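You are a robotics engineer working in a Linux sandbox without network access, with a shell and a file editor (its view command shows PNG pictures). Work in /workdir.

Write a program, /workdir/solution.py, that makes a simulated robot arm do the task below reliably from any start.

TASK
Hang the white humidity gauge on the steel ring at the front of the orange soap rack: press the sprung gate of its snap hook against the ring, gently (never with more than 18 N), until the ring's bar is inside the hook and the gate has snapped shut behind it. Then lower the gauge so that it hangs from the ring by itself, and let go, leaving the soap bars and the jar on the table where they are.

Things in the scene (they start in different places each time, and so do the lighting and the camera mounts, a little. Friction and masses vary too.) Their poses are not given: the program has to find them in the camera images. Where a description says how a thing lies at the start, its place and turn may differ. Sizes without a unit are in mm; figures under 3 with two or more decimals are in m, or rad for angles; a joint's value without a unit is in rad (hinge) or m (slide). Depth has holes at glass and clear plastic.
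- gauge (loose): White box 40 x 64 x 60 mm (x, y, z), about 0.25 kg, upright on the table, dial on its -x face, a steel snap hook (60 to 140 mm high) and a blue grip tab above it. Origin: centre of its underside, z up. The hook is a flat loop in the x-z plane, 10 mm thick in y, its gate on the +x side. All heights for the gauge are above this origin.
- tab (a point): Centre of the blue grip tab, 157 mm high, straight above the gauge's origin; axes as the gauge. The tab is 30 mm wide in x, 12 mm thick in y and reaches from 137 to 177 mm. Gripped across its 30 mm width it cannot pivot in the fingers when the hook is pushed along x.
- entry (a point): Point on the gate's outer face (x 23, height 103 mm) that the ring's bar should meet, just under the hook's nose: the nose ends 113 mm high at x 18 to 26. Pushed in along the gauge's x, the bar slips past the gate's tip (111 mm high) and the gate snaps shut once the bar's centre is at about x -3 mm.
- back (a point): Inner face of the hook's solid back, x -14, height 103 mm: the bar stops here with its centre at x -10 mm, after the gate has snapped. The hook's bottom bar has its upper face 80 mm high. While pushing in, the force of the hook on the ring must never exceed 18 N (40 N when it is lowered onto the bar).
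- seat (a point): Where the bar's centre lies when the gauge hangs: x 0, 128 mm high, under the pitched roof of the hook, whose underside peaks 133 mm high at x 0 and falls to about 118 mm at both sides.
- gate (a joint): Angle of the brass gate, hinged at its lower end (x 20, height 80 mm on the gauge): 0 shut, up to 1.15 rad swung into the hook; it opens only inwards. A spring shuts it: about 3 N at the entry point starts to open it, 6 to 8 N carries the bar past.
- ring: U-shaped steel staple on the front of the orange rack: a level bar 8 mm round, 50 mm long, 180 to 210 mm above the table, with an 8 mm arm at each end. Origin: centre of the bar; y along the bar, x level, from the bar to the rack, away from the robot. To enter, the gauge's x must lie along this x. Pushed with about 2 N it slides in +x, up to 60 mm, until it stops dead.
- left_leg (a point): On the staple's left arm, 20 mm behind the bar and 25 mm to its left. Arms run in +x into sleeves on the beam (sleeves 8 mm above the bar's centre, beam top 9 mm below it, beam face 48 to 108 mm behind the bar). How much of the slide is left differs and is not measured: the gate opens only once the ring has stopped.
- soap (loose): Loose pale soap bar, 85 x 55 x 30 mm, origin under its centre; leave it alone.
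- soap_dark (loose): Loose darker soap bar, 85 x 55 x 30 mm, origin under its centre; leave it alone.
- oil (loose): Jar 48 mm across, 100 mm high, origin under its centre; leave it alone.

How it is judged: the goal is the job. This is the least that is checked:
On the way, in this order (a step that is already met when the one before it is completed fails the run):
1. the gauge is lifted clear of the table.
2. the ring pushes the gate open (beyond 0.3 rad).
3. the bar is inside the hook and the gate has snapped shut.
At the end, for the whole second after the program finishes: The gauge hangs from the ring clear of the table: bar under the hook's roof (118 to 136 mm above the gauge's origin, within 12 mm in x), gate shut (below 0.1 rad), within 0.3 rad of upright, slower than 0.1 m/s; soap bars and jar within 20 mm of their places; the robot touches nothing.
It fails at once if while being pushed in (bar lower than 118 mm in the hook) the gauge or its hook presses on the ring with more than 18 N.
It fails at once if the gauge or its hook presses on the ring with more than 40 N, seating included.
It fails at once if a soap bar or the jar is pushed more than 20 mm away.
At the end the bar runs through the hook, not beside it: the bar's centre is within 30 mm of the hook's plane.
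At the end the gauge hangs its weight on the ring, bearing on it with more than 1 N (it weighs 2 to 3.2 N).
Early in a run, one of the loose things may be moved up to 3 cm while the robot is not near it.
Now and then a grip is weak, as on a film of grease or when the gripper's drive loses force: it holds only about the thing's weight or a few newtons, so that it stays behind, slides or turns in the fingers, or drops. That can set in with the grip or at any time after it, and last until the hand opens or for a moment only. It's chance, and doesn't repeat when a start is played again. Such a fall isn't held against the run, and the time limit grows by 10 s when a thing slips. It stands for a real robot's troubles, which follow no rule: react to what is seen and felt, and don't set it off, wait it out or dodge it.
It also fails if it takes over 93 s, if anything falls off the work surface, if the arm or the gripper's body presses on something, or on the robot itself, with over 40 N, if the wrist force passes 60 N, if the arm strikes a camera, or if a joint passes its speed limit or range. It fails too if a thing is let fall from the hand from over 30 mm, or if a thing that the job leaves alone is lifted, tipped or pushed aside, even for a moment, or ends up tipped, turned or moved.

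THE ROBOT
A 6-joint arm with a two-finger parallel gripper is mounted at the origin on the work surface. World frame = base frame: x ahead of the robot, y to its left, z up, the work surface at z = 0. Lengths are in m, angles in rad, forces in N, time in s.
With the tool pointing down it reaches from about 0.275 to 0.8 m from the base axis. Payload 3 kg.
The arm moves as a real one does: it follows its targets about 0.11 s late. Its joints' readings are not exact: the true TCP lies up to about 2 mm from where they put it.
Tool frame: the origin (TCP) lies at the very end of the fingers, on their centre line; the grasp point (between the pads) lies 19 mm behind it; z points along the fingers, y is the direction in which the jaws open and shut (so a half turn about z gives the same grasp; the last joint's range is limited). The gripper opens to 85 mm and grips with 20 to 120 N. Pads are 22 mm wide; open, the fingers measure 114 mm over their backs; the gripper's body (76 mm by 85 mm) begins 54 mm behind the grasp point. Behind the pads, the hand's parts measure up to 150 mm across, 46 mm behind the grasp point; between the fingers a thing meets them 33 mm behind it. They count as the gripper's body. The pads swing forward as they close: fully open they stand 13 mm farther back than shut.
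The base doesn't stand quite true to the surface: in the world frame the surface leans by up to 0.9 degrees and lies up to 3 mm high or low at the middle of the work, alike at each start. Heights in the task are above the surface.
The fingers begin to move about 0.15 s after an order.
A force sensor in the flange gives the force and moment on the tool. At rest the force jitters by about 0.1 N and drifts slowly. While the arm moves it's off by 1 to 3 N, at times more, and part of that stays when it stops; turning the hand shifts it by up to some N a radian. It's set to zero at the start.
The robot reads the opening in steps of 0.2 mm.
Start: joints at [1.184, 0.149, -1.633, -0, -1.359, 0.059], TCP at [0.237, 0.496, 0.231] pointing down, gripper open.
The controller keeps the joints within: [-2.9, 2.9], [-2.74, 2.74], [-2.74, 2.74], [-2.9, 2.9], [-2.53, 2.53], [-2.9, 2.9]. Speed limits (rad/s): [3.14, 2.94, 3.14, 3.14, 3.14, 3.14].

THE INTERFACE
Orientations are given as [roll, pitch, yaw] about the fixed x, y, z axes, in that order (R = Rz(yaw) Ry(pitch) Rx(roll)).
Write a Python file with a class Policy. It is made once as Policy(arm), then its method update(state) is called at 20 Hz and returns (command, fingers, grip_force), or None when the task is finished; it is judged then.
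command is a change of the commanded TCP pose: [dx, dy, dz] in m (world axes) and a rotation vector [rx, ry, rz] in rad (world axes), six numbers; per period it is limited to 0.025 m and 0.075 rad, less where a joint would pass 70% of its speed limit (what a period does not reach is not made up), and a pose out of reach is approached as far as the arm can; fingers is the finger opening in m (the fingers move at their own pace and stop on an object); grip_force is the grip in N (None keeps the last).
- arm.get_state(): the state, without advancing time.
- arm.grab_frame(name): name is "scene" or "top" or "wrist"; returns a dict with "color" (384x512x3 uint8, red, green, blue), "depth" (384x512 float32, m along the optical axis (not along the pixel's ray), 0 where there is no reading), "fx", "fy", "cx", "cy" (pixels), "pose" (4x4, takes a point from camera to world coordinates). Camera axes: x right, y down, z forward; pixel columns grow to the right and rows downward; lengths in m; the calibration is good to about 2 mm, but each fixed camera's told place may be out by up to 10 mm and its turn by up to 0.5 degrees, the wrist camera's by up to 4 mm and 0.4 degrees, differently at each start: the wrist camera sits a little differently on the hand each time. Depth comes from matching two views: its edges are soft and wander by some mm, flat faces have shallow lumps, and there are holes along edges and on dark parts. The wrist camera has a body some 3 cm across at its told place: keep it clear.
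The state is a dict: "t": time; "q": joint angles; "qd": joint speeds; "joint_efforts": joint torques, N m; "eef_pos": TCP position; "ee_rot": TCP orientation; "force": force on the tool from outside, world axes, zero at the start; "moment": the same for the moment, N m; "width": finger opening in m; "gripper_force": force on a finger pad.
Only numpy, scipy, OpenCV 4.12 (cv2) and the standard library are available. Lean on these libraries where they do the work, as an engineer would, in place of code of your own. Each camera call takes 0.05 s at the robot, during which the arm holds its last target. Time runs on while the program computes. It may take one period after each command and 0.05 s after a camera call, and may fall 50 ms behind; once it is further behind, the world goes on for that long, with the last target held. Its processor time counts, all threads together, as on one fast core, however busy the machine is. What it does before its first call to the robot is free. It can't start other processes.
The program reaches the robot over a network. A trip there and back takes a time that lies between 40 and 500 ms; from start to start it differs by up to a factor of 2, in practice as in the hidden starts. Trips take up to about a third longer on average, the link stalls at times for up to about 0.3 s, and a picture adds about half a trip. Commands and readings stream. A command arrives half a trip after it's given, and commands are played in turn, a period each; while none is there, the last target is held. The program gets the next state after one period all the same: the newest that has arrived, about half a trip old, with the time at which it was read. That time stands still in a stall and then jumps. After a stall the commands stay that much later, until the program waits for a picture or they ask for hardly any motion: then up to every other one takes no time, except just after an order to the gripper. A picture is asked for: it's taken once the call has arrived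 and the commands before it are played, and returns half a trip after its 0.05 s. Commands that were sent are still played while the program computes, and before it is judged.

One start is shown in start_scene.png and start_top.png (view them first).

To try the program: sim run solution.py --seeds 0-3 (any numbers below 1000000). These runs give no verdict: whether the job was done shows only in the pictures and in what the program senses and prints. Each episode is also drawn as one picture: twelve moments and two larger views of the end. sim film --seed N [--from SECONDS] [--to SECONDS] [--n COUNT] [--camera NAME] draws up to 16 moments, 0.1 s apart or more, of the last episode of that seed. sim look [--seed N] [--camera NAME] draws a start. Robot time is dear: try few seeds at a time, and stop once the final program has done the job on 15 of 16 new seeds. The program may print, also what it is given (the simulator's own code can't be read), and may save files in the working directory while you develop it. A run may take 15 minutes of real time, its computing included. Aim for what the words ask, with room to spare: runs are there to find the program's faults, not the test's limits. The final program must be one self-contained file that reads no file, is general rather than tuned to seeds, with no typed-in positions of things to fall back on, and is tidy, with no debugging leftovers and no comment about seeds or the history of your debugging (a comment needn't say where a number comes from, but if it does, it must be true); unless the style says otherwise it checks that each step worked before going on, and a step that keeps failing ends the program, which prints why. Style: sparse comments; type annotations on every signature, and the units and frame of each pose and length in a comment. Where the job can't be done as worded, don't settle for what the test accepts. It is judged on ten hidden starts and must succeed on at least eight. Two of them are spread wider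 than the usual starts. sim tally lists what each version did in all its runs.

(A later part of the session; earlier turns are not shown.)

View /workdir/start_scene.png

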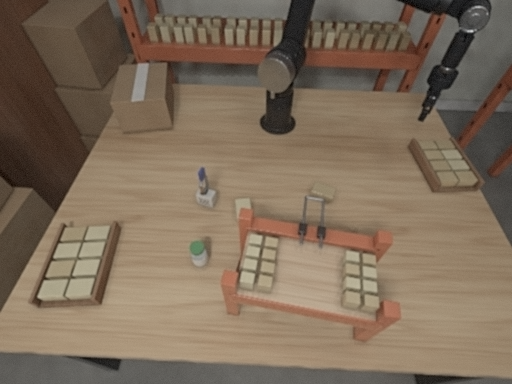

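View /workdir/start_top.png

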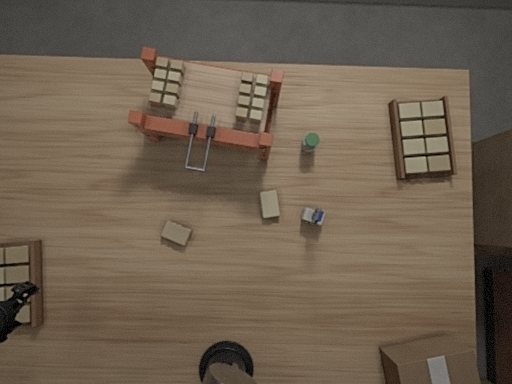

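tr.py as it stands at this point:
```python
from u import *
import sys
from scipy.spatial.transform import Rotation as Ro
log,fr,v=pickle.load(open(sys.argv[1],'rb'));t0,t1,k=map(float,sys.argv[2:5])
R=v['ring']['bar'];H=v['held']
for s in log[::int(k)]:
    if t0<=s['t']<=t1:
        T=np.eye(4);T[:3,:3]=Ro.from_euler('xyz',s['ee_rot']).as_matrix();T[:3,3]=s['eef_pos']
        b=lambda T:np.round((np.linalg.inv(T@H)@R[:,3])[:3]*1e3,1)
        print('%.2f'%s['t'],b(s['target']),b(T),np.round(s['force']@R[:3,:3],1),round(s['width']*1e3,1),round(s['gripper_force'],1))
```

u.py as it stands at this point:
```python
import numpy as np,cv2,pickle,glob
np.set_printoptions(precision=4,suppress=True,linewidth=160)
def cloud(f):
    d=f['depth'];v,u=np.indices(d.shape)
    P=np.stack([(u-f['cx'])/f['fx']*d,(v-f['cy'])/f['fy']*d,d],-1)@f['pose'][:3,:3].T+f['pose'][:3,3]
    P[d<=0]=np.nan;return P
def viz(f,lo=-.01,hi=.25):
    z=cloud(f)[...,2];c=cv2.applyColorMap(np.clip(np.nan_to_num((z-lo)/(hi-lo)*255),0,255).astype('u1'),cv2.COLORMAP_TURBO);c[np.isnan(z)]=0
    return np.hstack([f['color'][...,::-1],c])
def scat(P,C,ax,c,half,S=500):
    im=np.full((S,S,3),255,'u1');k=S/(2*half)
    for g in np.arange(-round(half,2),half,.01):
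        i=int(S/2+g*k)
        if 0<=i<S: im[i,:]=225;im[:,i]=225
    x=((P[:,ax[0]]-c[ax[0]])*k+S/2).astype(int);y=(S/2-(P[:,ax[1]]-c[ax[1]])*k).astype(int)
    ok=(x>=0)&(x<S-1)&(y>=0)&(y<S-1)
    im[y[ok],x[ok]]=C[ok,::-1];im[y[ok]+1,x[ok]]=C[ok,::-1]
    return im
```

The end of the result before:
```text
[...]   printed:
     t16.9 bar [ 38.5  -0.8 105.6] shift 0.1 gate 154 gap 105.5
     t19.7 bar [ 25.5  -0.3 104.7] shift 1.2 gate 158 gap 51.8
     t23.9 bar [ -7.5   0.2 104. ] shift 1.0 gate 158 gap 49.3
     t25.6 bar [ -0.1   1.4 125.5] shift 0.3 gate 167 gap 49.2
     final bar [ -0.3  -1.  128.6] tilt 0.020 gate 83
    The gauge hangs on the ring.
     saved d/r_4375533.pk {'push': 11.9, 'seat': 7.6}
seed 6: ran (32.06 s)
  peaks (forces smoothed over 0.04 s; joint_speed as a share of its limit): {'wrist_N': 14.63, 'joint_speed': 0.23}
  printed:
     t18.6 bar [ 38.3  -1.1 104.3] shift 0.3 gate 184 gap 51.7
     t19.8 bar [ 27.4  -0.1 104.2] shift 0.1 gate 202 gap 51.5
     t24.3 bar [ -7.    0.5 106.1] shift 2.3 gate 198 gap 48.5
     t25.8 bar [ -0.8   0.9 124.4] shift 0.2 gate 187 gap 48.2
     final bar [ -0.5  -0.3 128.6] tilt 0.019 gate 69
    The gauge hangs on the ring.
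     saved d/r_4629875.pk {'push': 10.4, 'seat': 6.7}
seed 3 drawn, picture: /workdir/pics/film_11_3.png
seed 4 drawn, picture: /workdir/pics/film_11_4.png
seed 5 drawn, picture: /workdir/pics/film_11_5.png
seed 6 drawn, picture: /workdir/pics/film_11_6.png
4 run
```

```bash
cd /workdir; python3 tr.py d/r_4629875.pk 19.5 25 3; echo; python3 tr.py d/r_4375533.pk 21 24 2;  sim run dev.py --seeds 7-14 | grep -v drawn
```

```text
19.83 [ 31.3   0.5 107.2] [ 31.2   0.4 106.7] [-1.3 -6.4 -1.6] 29.0 57.9
19.98 [ 29.8   0.5 107.2] [ 31.3   0.4 106.7] [-1.5 -6.1 -1.4] 29.0 57.9
20.13 [ 28.    0.5 107.1] [ 31.3   0.4 106.7] [-1.3 -5.9 -1.8] 29.0 57.9
20.28 [ 26.3   0.5 107.1] [ 30.4   0.1 106.5] [-3.6 -6.6 -1.1] 29.0 57.9
20.43 [ 24.5   0.5 107. ] [ 28.9   0.1 106.8] [-4.  -5.5 -1.4] 29.0 57.9
20.58 [ 22.8   0.5 107. ] [ 27.1   0.4 106.8] [-3.9 -6.3 -1.4] 29.0 57.9
20.73 [ 21.1   0.5 106.9] [ 25.5   0.4 106.8] [-5.2 -5.9 -2.4] 29.0 57.9
20.88 [ 19.3   0.5 106.9] [ 23.7   0.3 106.8] [-5.4 -6.5 -2.9] 29.0 57.9
21.03 [ 18.3   0.5 106.8] [ 21.9   0.1 106.6] [-6.  -7.1 -3.5] 29.0 57.9
21.18 [ 16.8   0.5 106.8] [ 20.1  -0.  106.5] [-6.5 -6.4 -3.1] 29.0 57.9
21.33 [ 14.5   0.5 106.8] [ 18.7  -0.1 106.5] [-6.1 -6.2 -2.7] 29.0 57.9
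21.48 [ 12.2   0.5 106.8] [ 17.5  -0.2 106.4] [-7.3 -6.  -2.8] 29.0 57.9
21.63 [  9.8   0.5 106.7] [ 14.9  -0.3 106.4] [-6.1 -5.8 -3.7] 29.0 58.0
21.78 [  7.5   0.5 106.7] [ 12.8  -0.3 106.6] [-7.  -6.1 -3.8] 29.0 58.0
21.93 [  5.1   0.5 106.7] [ 10.5  -0.3 106.6] [-7.1 -5.2 -4.2] 29.0 58.0
22.08 [  2.8   0.5 106.7] [  8.   -0.3 106.6] [-7.1 -4.5 -4.5] 28.6 71.9
22.23 [  0.4   0.5 106.6] [  5.8  -0.2 106.4] [-7.3 -5.7 -4. ] 28.6 71.9
22.38 [ -1.6   0.5 106.6] [  3.4  -0.2 106.3] [-6.4 -6.2 -5.2] 28.6 71.9
22.53 [ -2.    0.5 106.6] [  1.   -0.2 106.3] [-6.2 -5.4 -6.2] 28.6 71.9
22.68 [ -2.7   0.5 106.6] [ -1.5  -0.2 106.4] [ -3.   -5.2 -10.3] 28.6 71.4
22.83 [ -3.4   0.5 106.6] [ -2.4  -0.2 106.6] [-4.2 -5.3 -3. ] 28.6 72.4
22.98 [ -4.1   0.5 106.6] [ -3.7   0.2 104.6] [-2.1 -5.7 -1.8] 28.6 72.3
23.13 [ -4.8   0.5 106.6] [ -3.8   0.2 105.3] [-1.8 -6.1 -2.4] 28.6 72.3
23.28 [ -5.6   0.5 106.6] [ -4.2   0.1 105.9] [-1.8 -6.8 -1.7] 28.6 72.3
23.43 [ -6.3   0.5 106.6] [ -4.9   0.4 105.9] [-2.1 -6.2 -1.4] 28.6 72.3
23.58 [ -6.7   0.5 106.6] [ -5.6   0.8 106. ] [-2.  -6.2 -1.6] 28.6 72.3
23.73 [ -6.7   0.5 106.6] [ -6.3   0.6 106. ] [-2.3 -6.3 -1.8] 28.6 72.3
23.88 [ -6.7   0.5 106.6] [ -6.9   0.5 106. ] [-1.8 -5.9 -2.6] 28.6 72.3
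24.36 [ -6.1   0.4 108.4] [ -6.9   0.5 106. ] [-1.5 -6.3 -2.7] 28.6 72.3
24.51 [ -4.8   0.3 111.8] [ -6.9   0.5 106. ] [-1.5 -6.1 -2.6] 28.6 72.3
24.66 [ -3.6   0.3 115.2] [ -6.9   0.5 106. ] [-1.5 -6.2 -2.8] 28.6 72.3
24.81 [ -2.4   0.2 118.6] [ -6.5   0.6 109.6] [-2.2 -6.2 -1.1] 28.6 72.3
24.96 [ -1.1   0.1 122. ] [ -4.    1.2 116.6] [-0.9 -5.9 -1.7] 28.6 72.3

21.09 [ 12.8   0.1 104.3] [ 17.9  -0.1 103.8] [-2.3 -4.8 -4. ] 29.0 69.2
21.19 [ 11.2   0.1 104.3] [ 16.3  -0.3 103.7] [-2.6 -4.7 -3.8] 29.0 69.2
21.29 [  9.7   0.1 104.3] [ 14.5  -0.4 103.8] [-2.1 -4.2 -4.5] 29.0 69.2
21.39 [  8.1   0.1 104.4] [ 12.6  -0.5 104. ] [-2.3 -3.3 -4.8] 29.0 69.3
21.49 [  6.5   0.1 104.4] [ 10.8  -0.6 104.1] [-2.8 -3.6 -4.9] 29.0 69.3
21.59 [  5.    0.2 104.4] [  8.9  -0.7 104.2] [-2.9 -4.2 -5.9] 29.0 69.3
21.68 [  3.4   0.2 104.4] [  7.2  -0.8 104.3] [-2.8 -3.9 -5.6] 29.0 69.3
21.79 [  1.9   0.2 104.4] [  5.1  -0.9 104.3] [-2.1 -3.5 -6.4] 29.0 69.4
21.89 [  0.3   0.2 104.5] [  3.6  -0.9 104.3] [-2.1 -3.  -7. ] 29.0 69.4
21.99 [ -1.3   0.2 104.5] [  2.8  -0.5 104.2] [-2.4 -3.6 -6.8] 29.0 69.4
22.09 [ -1.9   0.2 104.5] [  1.6  -0.3 104.1] [-1.7 -3.5 -7.1] 29.0 69.4
22.19 [ -2.1   0.2 104.5] [  0.2  -0.2 104. ] [-1.9 -3.6 -7.2] 29.0 69.4
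22.29 [ -2.6   0.2 104.5] [ -1.3  -0.1 104. ] [-1.7 -2.7 -7.6] 29.0 69.4
22.39 [ -3.1   0.2 104.5] [ -2.2  -0.1 104.1] [-0.3 -3.8 -7.6] 29.0 69.5
22.49 [ -3.6   0.2 104.5] [ -2.4  -0.  104.2] [-0.7 -3.5 -7.5] 29.0 69.5
22.59 [ -4.    0.2 104.5] [ -2.7   0.  104. ] [-1.  -3.9 -8. ] 29.0 69.5
22.69 [ -4.5   0.2 104.5] [ -3.2  -0.  104. ] [-0.2 -3.5 -8.6] 29.0 69.5
22.79 [ -5.    0.2 104.5] [ -3.8  -0.  104. ] [ 0.5 -3.3 -8.9] 29.0 69.6
22.89 [ -5.5   0.2 104.5] [ -4.4  -0.  104.1] [  2.3  -3.2 -10.7] 29.0 69.7
22.99 [ -5.9   0.2 104.5] [ -5.   -0.  104.1] [  3.4  -3.5 -11.8] 29.0 69.8
23.09 [ -6.4   0.3 104.5] [ -5.7   0.1 103.6] [ 2.2 -3.5 -4.3] 29.0 71.2
23.19 [ -6.8   0.3 104.5] [ -6.5   0.2 102.5] [ 2.4 -3.6 -2.7] 29.0 71.2
23.29 [ -6.9   0.3 104.5] [ -6.8   0.2 102.8] [ 1.8 -3.5 -2.8] 29.0 71.2
23.39 [ -6.9   0.3 104.5] [ -7.1   0.2 103.4] [ 2.1 -3.9 -1.8] 29.0 71.2
23.49 [ -6.9   0.3 104.5] [ -7.    0.4 103.7] [ 2.  -4.  -2.4] 29.0 71.2
23.90 [ -6.8   0.3 104.7] [ -7.1   0.5 103.9] [ 2.1 -4.  -2.8] 29.0 71.2
24.00 [ -6.2   0.2 106.4] [ -7.1   0.5 103.9] [ 2.1 -4.1 -3. ] 29.0 71.2
seed 7: ran (46.24 s)
  peaks (forces smoothed over 0.04 s; joint_speed as a share of its limit): {'wrist_N': 13.37, 'joint_speed': 0.31}
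  printed:
     t17.8 bar [ 37.6  -0.2 109.1] shift 4.9 gate 146 gap 90.8
    At 18 s: the gauge slid in the fingers on the way.
     t32.1 bar [ 36.3   0.4 104.2] shift 0.9 gate 148 gap 91.2
     t34.5 bar [ 26.5  -0.2 104.6] shift 0.1 gate 166 gap 52.4
     t38.7 bar [ -7.7  -0.  104.1] shift 0.2 gate 157 gap 48.4
     t40.3 bar [  0.2   0.3 124.9] shift 0.5 gate 163 gap 48.4
     final bar [ -0.4  -0.4 128.5] tilt 0.020 gate 79
    The gauge hangs on the ring.
     saved d/r_4212778.pk {'push': 10.9, 'seat': 6.3}
seed 8: ran (30.44 s)
  peaks (forces smoothed over 0.04 s; joint_speed as a share of its limit): {'wrist_N': 14.33, 'joint_speed': 0.33}
  printed:
     t16.9 bar [ 38.8  -0.3 104.4] shift 0.2 gate 163 gap 58.3
     t18.5 bar [ 27.7  -0.  104.5] shift 0.5 gate 176 gap 51.6
     t22.9 bar [ -8.4  -0.4 104.1] shift 0.8 gate 175 gap 48.8
     t24.7 bar [  0.2   0.7 124.6] shift 0.2 gate 178 gap 48.8
     final bar [ -0.9  -0.9 128.5] tilt 0.022 gate 73
    The gauge hangs on the ring.
     saved d/r_4595239.pk {'push': 9.0, 'seat': 5.4}
seed 9: ran (30.64 s)
  peaks (forces smoothed over 0.04 s; joint_speed as a share of its limit): {'wrist_N': 12.35, 'joint_speed': 0.35}
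  printed:
     t16.7 bar [ 37.8  -0.9 104.6] shift 0.2 gate 148 gap 67.3
     t18.4 bar [ 26.3   0.  104.2] shift 0.7 gate 167 gap 52.0
     t22.7 bar [ -6.5   0.7 104.1] shift 0.7 gate 157 gap 48.3
     t24.4 bar [ -0.5  -1.7 125.2] shift 0.2 gate 161 gap 48.3
     final bar [  0.3  -0.2 128.5] tilt 0.022 gate 88
    The gauge hangs on the ring.
     saved d/r_4406091.pk {'push': 9.5, 'seat': 8.0}
seed 10: ran (41.99 s, 0.06 s of it while the program computed)
  peaks (forces smoothed over 0.04 s; joint_speed as a share of its limit): {'wrist_N': 11.48, 'joint_speed': 0.22}
  printed:
    At 12 s: the gauge did not come up with the hand.
     t26.8 bar [ 37.6  -2.  104.6] shift 0.1 gate 176 gap 78.8
     t29.0 bar [ 26.9  -0.2 104.4] shift 0.1 gate 196 gap 51.7
     t33.5 bar [ -7.6  -0.4 104.1] shift 0.3 gate 172 gap 48.3
     t35.3 bar [ -0.6   0.1 124.4] shift 0.1 gate 170 gap 48.2
     final bar [ -0.2  -0.9 128.5] tilt 0.020 gate 86
    The gauge hangs on the ring.
     saved d/r_4648510.pk {'push': 7.9, 'seat': 9.7}
seed 11: ran (31.77 s)
  peaks (forces smoothed over 0.04 s; joint_speed as a share of its limit): {'wrist_N': 13.39, 'joint_speed': 0.28}
  printed:
     t17.0 bar [ 38.5  -0.5 103.9] shift 0.2 gate 165 gap 100.5
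     t19.7 bar [ 26.3   0.2 105. ] shift 0.5 gate 162 gap 51.8
     t24.0 bar [ -8.1   0.  104.1] shift 0.3 gate 157 gap 49.1
     t25.7 bar [ -0.3   0.  124.8] shift 0.2 gate 161 gap 49.1
     final bar [  0.2  -0.9 128.5] tilt 0.018 gate 75
    The gauge hangs on the ring.
     saved d/r_4325294.pk {'push': 10.2, 'seat': 10.0}
seed 12: ran (32.98 s)
  peaks (forces smoothed over 0.04 s; joint_speed as a share of its limit): {'wrist_N': 12.31, 'joint_speed': 0.3}
  printed:
     t18.1 bar [ 37.6  -0.6 104.8] shift 0.1 gate 164 gap 88.3
     t20.5 bar [ 27.    0.2 104.3] shift 0.2 gate 183 gap 51.6
     t24.9 bar [ -7.4   0.3 103.9] shift 0.2 gate 152 gap 48.1
     t26.6 bar [ -0.   -0.8 124.5] shift 0.2 gate 172 gap 48.3
     final bar [ -0.2  -0.6 128.6] tilt 0.019 gate 79
    The gauge hangs on the ring.
     saved d/r_4451010.pk {'push': 10.6, 'seat': 8.5}
seed 13: ran (30.97 s)
  peaks (forces smoothed over 0.04 s; joint_speed as a share of its limit): {'wrist_N': 12.33, 'joint_speed': 0.32}
  printed:
     t15.9 bar [ 38.1  -0.6 103.9] shift 0.1 gate 175 gap 103.4
     t18.7 bar [ 26.5   0.  105. ] shift 0.4 gate 168 gap 52.2
     t23.1 bar [ -7.7  -0.2 104.1] shift 0.2 gate 159 gap 48.3
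     t24.9 bar [ -0.4   1.6 124.2] shift 0.3 gate 166 gap 48.1
     final bar [ -0.3  -0.4 128.6] tilt 0.024 gate 75
    The gauge hangs on the ring.
     saved d/r_4619619.pk {'push': 8.4, 'seat': 12.9}
seed 14: ran (29.42 s)
  peaks (forces smoothed over 0.04 s; joint_speed as a share of its limit): {'wrist_N': 16.65, 'joint_speed': 0.34}
  printed:
     t15.5 bar [ 37.8  -0.5 104.7] shift 0.4 gate 146 gap 71.3
     t17.3 bar [ 26.5   0.5 104.1] shift 0.6 gate 161 gap 51.7
     t21.6 bar [ -7.6  -0.5 103.8] shift 0.6 gate 146 gap 49.1
     t23.2 bar [ -0.8  -0.8 124.6] shift 0.2 gate 140 gap 48.9
     final bar [ -0.3   0.7 128.5] tilt 0.011 gate 75
    The gauge hangs on the ring.
     saved d/r_4582296.pk {'push': 8.8, 'seat': 10.2}
8 run
```

```bash
cd /workdir; cat > tg.py <<'E'
from u import *
import sys
log,fr,v=pickle.load(open(sys.argv[1],'rb'));t0,t1,k=map(float,sys.argv[2:5])
for s in log[::int(k)]:
    if t0<=s['t']<=t1: print('%.2f'%s['t'],np.round(s['eef_pos']*1e3),np.round(s['force'],1),np.round(s['moment'],2),s['opening'],round(s['width']*1e3,1),round(s['gripper_force'],1))
E
python3 tg.py d/r_4629875.pk 9 20 8; echo; python3 tg.py d/r_4212778.pk 9 24 5; echo; python3 tg.py d/r_4648510.pk 9 15 3
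```

```text
9.14 [ 498. -463.  218.] [-0.9 -5.7  0.8] [-0.15  0.03  0.19] 0.054 53.9 0.0
9.54 [ 490. -456.  204.] [-0.5 -5.7  1. ] [-0.15  0.05  0.19] 0.054 53.9 0.0
9.94 [ 485. -452.  197.] [-1.1 -5.2  0.2] [-0.15  0.04  0.19] 0.054 53.9 0.0
10.34 [ 483. -452.  155.] [-1.4 -6.1 -0.2] [-0.17  0.07  0.22] 0.0 53.9 0.0
10.74 [ 484. -453.  151.] [-0.1 -5.5 16.6] [-0.18  0.17  0.18] 0.0 28.8 70.7
11.14 [ 483. -453.  150.] [-2.3 -6.2  4.1] [-0.29  0.5   0.21] 0.0 28.8 69.7
11.54 [ 481. -451.  156.] [-1.  -5.5 -2.2] [-0.18  0.04  0.19] 0.0 29.0 58.1
12.27 [ 483. -452.  165.] [-1.4 -5.9 -2.5] [-0.18  0.06  0.22] 0.0 29.0 58.0
12.67 [ 484. -453.  203.] [-1.9 -6.4 -2.5] [-0.18  0.05  0.2 ] 0.0 29.0 58.0
13.07 [ 484. -453.  258.] [-0.  -6.6 -2.5] [-0.18  0.02  0.18] 0.0 29.0 58.0
13.47 [ 484. -452.  273.] [-1.3 -5.9 -2.6] [-0.17  0.04  0.2 ] 0.0 29.0 58.0
13.87 [ 485. -454.  277.] [-0.9 -6.7 -2. ] [-0.19  0.04  0.2 ] 0.0 29.0 58.0
14.27 [ 486. -426.  269.] [-1.6 -7.  -2.4] [-0.23  0.03  0.21] 0.0 29.0 57.9
14.67 [ 493. -355.  271.] [-1.2 -7.2 -2.5] [-0.24  0.04  0.2 ] 0.0 29.0 57.9
15.07 [ 501. -282.  272.] [-1.5 -5.8 -1.5] [-0.16  0.08  0.19] 0.0 29.0 57.9
15.47 [ 507. -212.  272.] [-2.2 -6.3 -2.8] [-0.2   0.05  0.2 ] 0.0 29.0 57.9
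15.87 [ 514. -141.  272.] [-1.4 -7.  -2.4] [-0.19  0.08  0.22] 0.0 29.0 57.9
16.27 [520. -70. 272.] [-1.1 -6.2 -2.6] [-0.17  0.07  0.2 ] 0.0 29.0 57.9
16.67 [524.   0. 272.] [-1.1 -6.2 -1.9] [-0.17  0.06  0.21] 0.0 29.0 57.9
17.05 [529.  68. 272.] [-1.5 -6.2 -2. ] [-0.16  0.04  0.18] 0.0 29.0 57.9
17.47 [536. 103. 271.] [-1.4 -6.5 -2.8] [-0.21  0.06  0.2 ] 0.0 29.0 57.9
17.87 [543. 109. 260.] [-1.3 -6.3 -1.9] [-0.2   0.06  0.2 ] 0.0 29.0 57.9
18.65 [563. 107. 230.] [-1.9 -5.9 -1.7] [-0.17  0.08  0.22] 0.0 29.0 57.9
19.05 [571. 105. 232.] [-1.6 -4.8 -2.7] [-0.17  0.02  0.19] 0.0 29.0 57.9
19.45 [575. 105. 231.] [-1.2 -6.2 -1.6] [-0.16  0.02  0.19] 0.0 29.0 57.9

9.06 [ 478. -254.  208.] [-1.3 -2.3 -0.4] [-0.06  0.01 -0.03] 0.054 53.9 0.0
9.31 [ 466. -249.  197.] [-2.5 -3.2 -0.7] [-0.07  0.08 -0.05] 0.054 53.9 0.0
9.56 [ 465. -245.  195.] [-2.1 -1.9  0.6] [-0.05  0.04 -0.04] 0.054 53.9 0.0
9.81 [ 466. -244.  175.] [-2.1 -3.2  0.7] [-0.06  0.03 -0.04] 0.054 53.9 0.0
10.06 [ 465. -244.  149.] [-1.8 -2.2  0.2] [-0.07  0.02 -0.04] 0.0 53.9 0.0
10.31 [ 466. -244.  146.] [-2.6 -2.4 -0.6] [-0.06  0.06 -0.04] 0.0 42.0 0.0
10.56 [ 466. -244.  146.] [-2.4 -3.  10.3] [-0.22 -0.01 -0.03] 0.0 29.0 70.3
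10.81 [ 466. -244.  146.] [-2.4 -3.2 10.2] [-0.23 -0.02 -0.03] 0.0 29.0 70.3
11.06 [ 464. -243.  147.] [-2.  -2.3 -3.4] [-0.02  0.04 -0.05] 0.0 28.8 69.1
11.75 [ 466. -244.  161.] [-1.2 -3.6 -2.8] [-0.08  0.03 -0.05] 0.0 28.6 72.5
11.93 [ 466. -244.  161.] [-1.2 -3.3 -3.2] [-0.08  0.03 -0.05] 0.0 28.6 72.5
12.25 [ 465. -244.  170.] [-1.4 -2.7 -3.3] [-0.04  0.04 -0.04] 0.0 28.6 72.5
12.50 [ 466. -245.  196.] [-3.  -2.5 -2.1] [-0.05  0.05 -0.05] 0.0 28.6 72.5
12.75 [ 466. -244.  204.] [-1.6 -2.1 -3.2] [-0.03  0.06 -0.03] 0.0 28.6 72.5
13.00 [ 449. -237.  205.] [-1.2 -2.9 -3. ] [-0.08  0.   -0.05] 0.0 28.6 72.6
13.25 [ 412. -223.  206.] [-2.6 -1.9 -2.8] [-0.04  0.07 -0.04] 0.0 28.6 72.7
13.50 [ 382. -213.  206.] [-3.5 -2.3 -2.3] [-0.04  0.13 -0.07] 0.0 28.6 72.7
13.75 [ 372. -210.  205.] [-3.1 -2.2 -2.7] [-0.04  0.1  -0.06] 0.0 28.6 72.7
14.00 [ 375. -193.  203.] [-3.8 -2.9 -3.2] [-0.1   0.12 -0.04] 0.0 28.6 72.7
14.25 [ 389. -152.  203.] [-3.6 -3.  -2.3] [-0.06  0.08 -0.06] 0.0 28.6 72.7
14.50 [ 402. -110.  203.] [-3.4 -3.2 -3.1] [-0.07  0.08 -0.05] 0.0 28.6 72.7
14.75 [413. -67. 202.] [-4.  -1.8 -3. ] [-0.03  0.11 -0.06] 0.0 28.6 72.7
15.00 [426. -25. 202.] [-3.9 -2.2 -2.7] [-0.04  0.09 -0.05] 0.0 28.6 72.7
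15.22 [437.  11. 203.] [-3.  -2.3 -2.7] [-0.05  0.08 -0.06] 0.0 28.6 72.7
15.50 [453.  56. 203.] [-3.6 -2.  -2.8] [-0.08  0.07 -0.06] 0.0 28.6 72.7
15.75 [467.  97. 203.] [-2.9 -2.8 -3.3] [-0.05  0.09 -0.06] 0.0 28.6 72.7
16.00 [483. 140. 203.] [-3.9 -0.8 -2.2] [-0.03  0.05 -0.05] 0.0 28.6 72.7
16.25 [499. 184. 202.] [-4.  -1.7 -3.2] [-0.04  0.11 -0.06] 0.0 28.6 72.7
16.50 [513. 226. 202.] [-3.1 -1.6 -2.6] [ 0.01  0.07 -0.06] 0.0 28.6 72.7
16.75 [519. 248. 202.] [-2.9 -1.7 -3.2] [ 0.    0.07 -0.05] 0.0 28.6 72.7
17.00 [522. 250. 208.] [-3.7 -2.7 -3.5] [-0.03  0.14 -0.05] 0.0 28.6 72.7
17.25 [536. 246. 229.] [-2.9 -2.6 -1.9] [-0.05  0.06 -0.05] 0.0 28.6 72.7
17.79 [545. 241. 239.] [-3.1 -1.5 -3.1] [-0.04  0.07 -0.04] 0.0 28.6 72.7
18.04 [545. 241. 239.] [-3.1 -1.9 -2.9] [-0.04  0.08 -0.04] 0.0 28.6 72.7
18.57 [545. 241. 239.] [-2.9 -1.7 -3.1] [-0.04  0.07 -0.04] 0.0 28.6 72.7
18.82 [543. 240. 240.] [-2.2 -2.1 -1.8] [-0.1  -0.   -0.05] 0.0 28.6 72.7
19.07 [534. 243. 240.] [-2.5 -3.  -2.9] [-0.12  0.08 -0.04] 0.0 28.6 72.7
19.32 [528. 260. 234.] [-2.6 -3.3 -2. ] [-0.11  0.05 -0.05] 0.0 28.6 72.7
19.57 [517. 290. 213.] [-3.4 -1.6 -2.9] [-0.04  0.1  -0.04] 0.0 28.6 72.7
19.82 [509. 310. 198.] [-3.4 -1.7 -3.2] [-0.    0.11 -0.05] 0.0 28.6 72.7
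20.07 [509. 312. 194.] [-2.5 -1.9 -1.8] [-0.06  0.07 -0.04] 0.0 28.6 72.7
20.32 [509. 312. 176.] [-3.9 -1.6 -2.9] [-0.04  0.11 -0.04] 0.0 28.6 72.7
20.57 [509. 312. 158.] [-3.5 -2.5 -2.8] [-0.04  0.09 -0.05] 0.054 28.6 72.7
20.82 [509. 312. 154.] [-3.4 -1.8  1.4] [-0.05  0.08 -0.05] 0.054 33.3 0.0
21.07 [509. 312. 154.] [-3.5 -2.2  0.5] [-0.06  0.08 -0.05] 0.054 53.9 0.0
21.32 [509. 312. 154.] [-3.6 -2.1  0.6] [-0.05  0.09 -0.06] 0.054 53.9 0.0
21.57 [507. 310. 154.] [-3.3 -1.7 -1.4] [-0.04  0.09 -0.06] 0.054 53.9 0.0
21.82 [509. 311. 181.] [-2.4 -2.2 -0.4] [-0.02  0.06 -0.04] 0.054 53.9 0.0
22.07 [509. 312. 205.] [-3.  -2.4 -0.3] [-0.04  0.08 -0.05] 0.054 53.9 0.0
22.60 [509. 311. 214.] [-3.2 -2.   0.3] [-0.03  0.08 -0.05] 0.054 53.9 0.0
22.85 [509. 311. 214.] [-2.8 -1.5 -0.4] [-0.04  0.07 -0.05] 0.054 53.9 0.0
23.10 [509. 311. 228.] [-3.2 -1.6 -0.7] [-0.04  0.08 -0.05] 0.054 53.9 0.0
23.35 [510. 312. 268.] [-3.3 -2.3 -0.3] [-0.03  0.1  -0.05] 0.054 53.9 0.0
23.60 [510. 312. 290.] [-2.5 -1.9 -0.3] [-0.02  0.07 -0.04] 0.054 53.9 0.0
23.85 [509. 311. 291.] [-2.9 -2.  -1.3] [-0.03  0.07 -0.04] 0.054 53.9 0.0

9.04 [ 531. -232.  208.] [ 3.5 -0.8  1. ] [ 0.04  0.08 -0.06] 0.054 53.9 0.0
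9.20 [ 526. -229.  198.] [ 2.9 -0.4 -0.9] [-0.01  0.04 -0.06] 0.054 53.9 0.0
9.34 [ 524. -222.  193.] [ 2.9 -0.3 -1.2] [-0.    0.04 -0.07] 0.054 53.9 0.0
9.49 [ 524. -219.  192.] [ 2.7 -0.7 -0.1] [ 0.01  0.03 -0.05] 0.054 53.9 0.0
9.65 [ 525. -219.  188.] [2.1 0.4 0.3] [ 0.01  0.04 -0.05] 0.054 53.9 0.0
9.80 [ 526. -219.  174.] [ 2.3 -0.8  0.7] [ 0.02  0.06 -0.07] 0.0 53.9 0.0
9.95 [ 525. -219.  155.] [ 2.9 -0.2 -0. ] [ 0.03  0.08 -0.08] 0.0 53.9 0.0
10.10 [ 524. -218.  144.] [ 1.8 -0.1 -0.4] [ 0.01  0.03 -0.04] 0.0 53.9 0.0
10.25 [ 524. -218.  143.] [ 2.7 -0.6 -0.3] [ 0.    0.04 -0.05] 0.0 50.4 0.0
10.40 [ 524. -219.  143.] [-4.9  1.6 12.4] [ 0.22  1.76 -0.11] 0.0 29.0 70.0
10.54 [ 525. -219.  143.] [2.1 0.8 4.1] [ 0.15 -0.04 -0.07] 0.0 29.0 69.2
10.69 [ 525. -219.  143.] [ 1.8  0.2 -1.8] [ 0.    0.05 -0.07] 0.0 29.8 17.5
10.85 [ 525. -219.  143.] [ 2.5  0.  -1.1] [ 0.02  0.04 -0.06] 0.0 29.8 12.5
10.99 [ 525. -219.  143.] [ 2.3  0.1 -0.9] [ 0.03  0.04 -0.07] 0.0 29.8 12.5
11.14 [ 522. -218.  144.] [ 3.3  0.6 -1.2] [ 0.01  0.11 -0.11] 0.0 29.8 11.9
11.75 [ 524. -219.  158.] [ 2.1 -0.2 -1.3] [ 0.02  0.14 -0.07] 0.0 29.8 12.5
11.90 [ 524. -219.  158.] [ 1.9 -0.1 -1.6] [ 0.01  0.15 -0.05] 0.0 29.8 12.5
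12.49 [ 524. -219.  158.] [ 2.2 -0.2 -1.3] [ 0.02  0.15 -0.07] 0.0 29.8 12.5
12.65 [ 524. -219.  158.] [ 2.1 -0.1 -1.6] [ 0.02  0.15 -0.07] 0.0 29.8 12.5
12.79 [ 524. -219.  158.] [ 2.1 -0.  -1.7] [ 0.01  0.15 -0.06] 0.054 29.8 12.5
12.94 [ 525. -219.  159.] [ 2.7  0.1 -1.9] [-0.    0.16 -0.09] 0.054 29.8 12.5
13.10 [ 526. -217.  162.] [ 2.  -0.1 -1.3] [-0.03  0.12 -0.07] 0.054 29.6 12.5
13.25 [ 526. -217.  163.] [2.5 0.1 0.2] [ 0.    0.06 -0.07] 0.054 33.1 0.0
13.39 [ 525. -219.  163.] [ 2.7 -0.1 -0.5] [-0.02  0.02 -0.07] 0.054 53.2 0.0
13.55 [ 524. -219.  162.] [2.9 0.3 0.9] [ 0.01  0.07 -0.09] 0.054 53.9 0.0
13.70 [ 523. -219.  161.] [2.5 0.1 0.3] [ 0.01  0.06 -0.07] 0.054 53.9 0.0
13.85 [ 523. -219.  161.] [ 2.8 -0.3  0.6] [ 0.02  0.09 -0.07] 0.054 53.9 0.0
13.99 [ 523. -219.  161.] [ 2.9 -0.1  1. ] [ 0.02  0.06 -0.06] 0.054 53.9 0.0
14.15 [ 522. -219.  163.] [ 2.8  0.2 -1.3] [-0.01  0.04 -0.08] 0.054 53.9 0.0
14.29 [ 521. -219.  176.] [ 1.4  0.7 -0.4] [-0.03  0.01 -0.07] 0.054 53.9 0.0
14.44 [ 523. -219.  192.] [ 2.4  0.2 -0.2] [-0.02  0.03 -0.06] 0.054 53.9 0.0
14.60 [ 523. -219.  207.] [ 3.  -0.2 -1.3] [-0.02  0.02 -0.08] 0.054 53.9 0.0
14.75 [ 523. -220.  218.] [ 1.9  0.4 -0.1] [-0.01  0.02 -0.06] 0.054 53.9 0.0
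```

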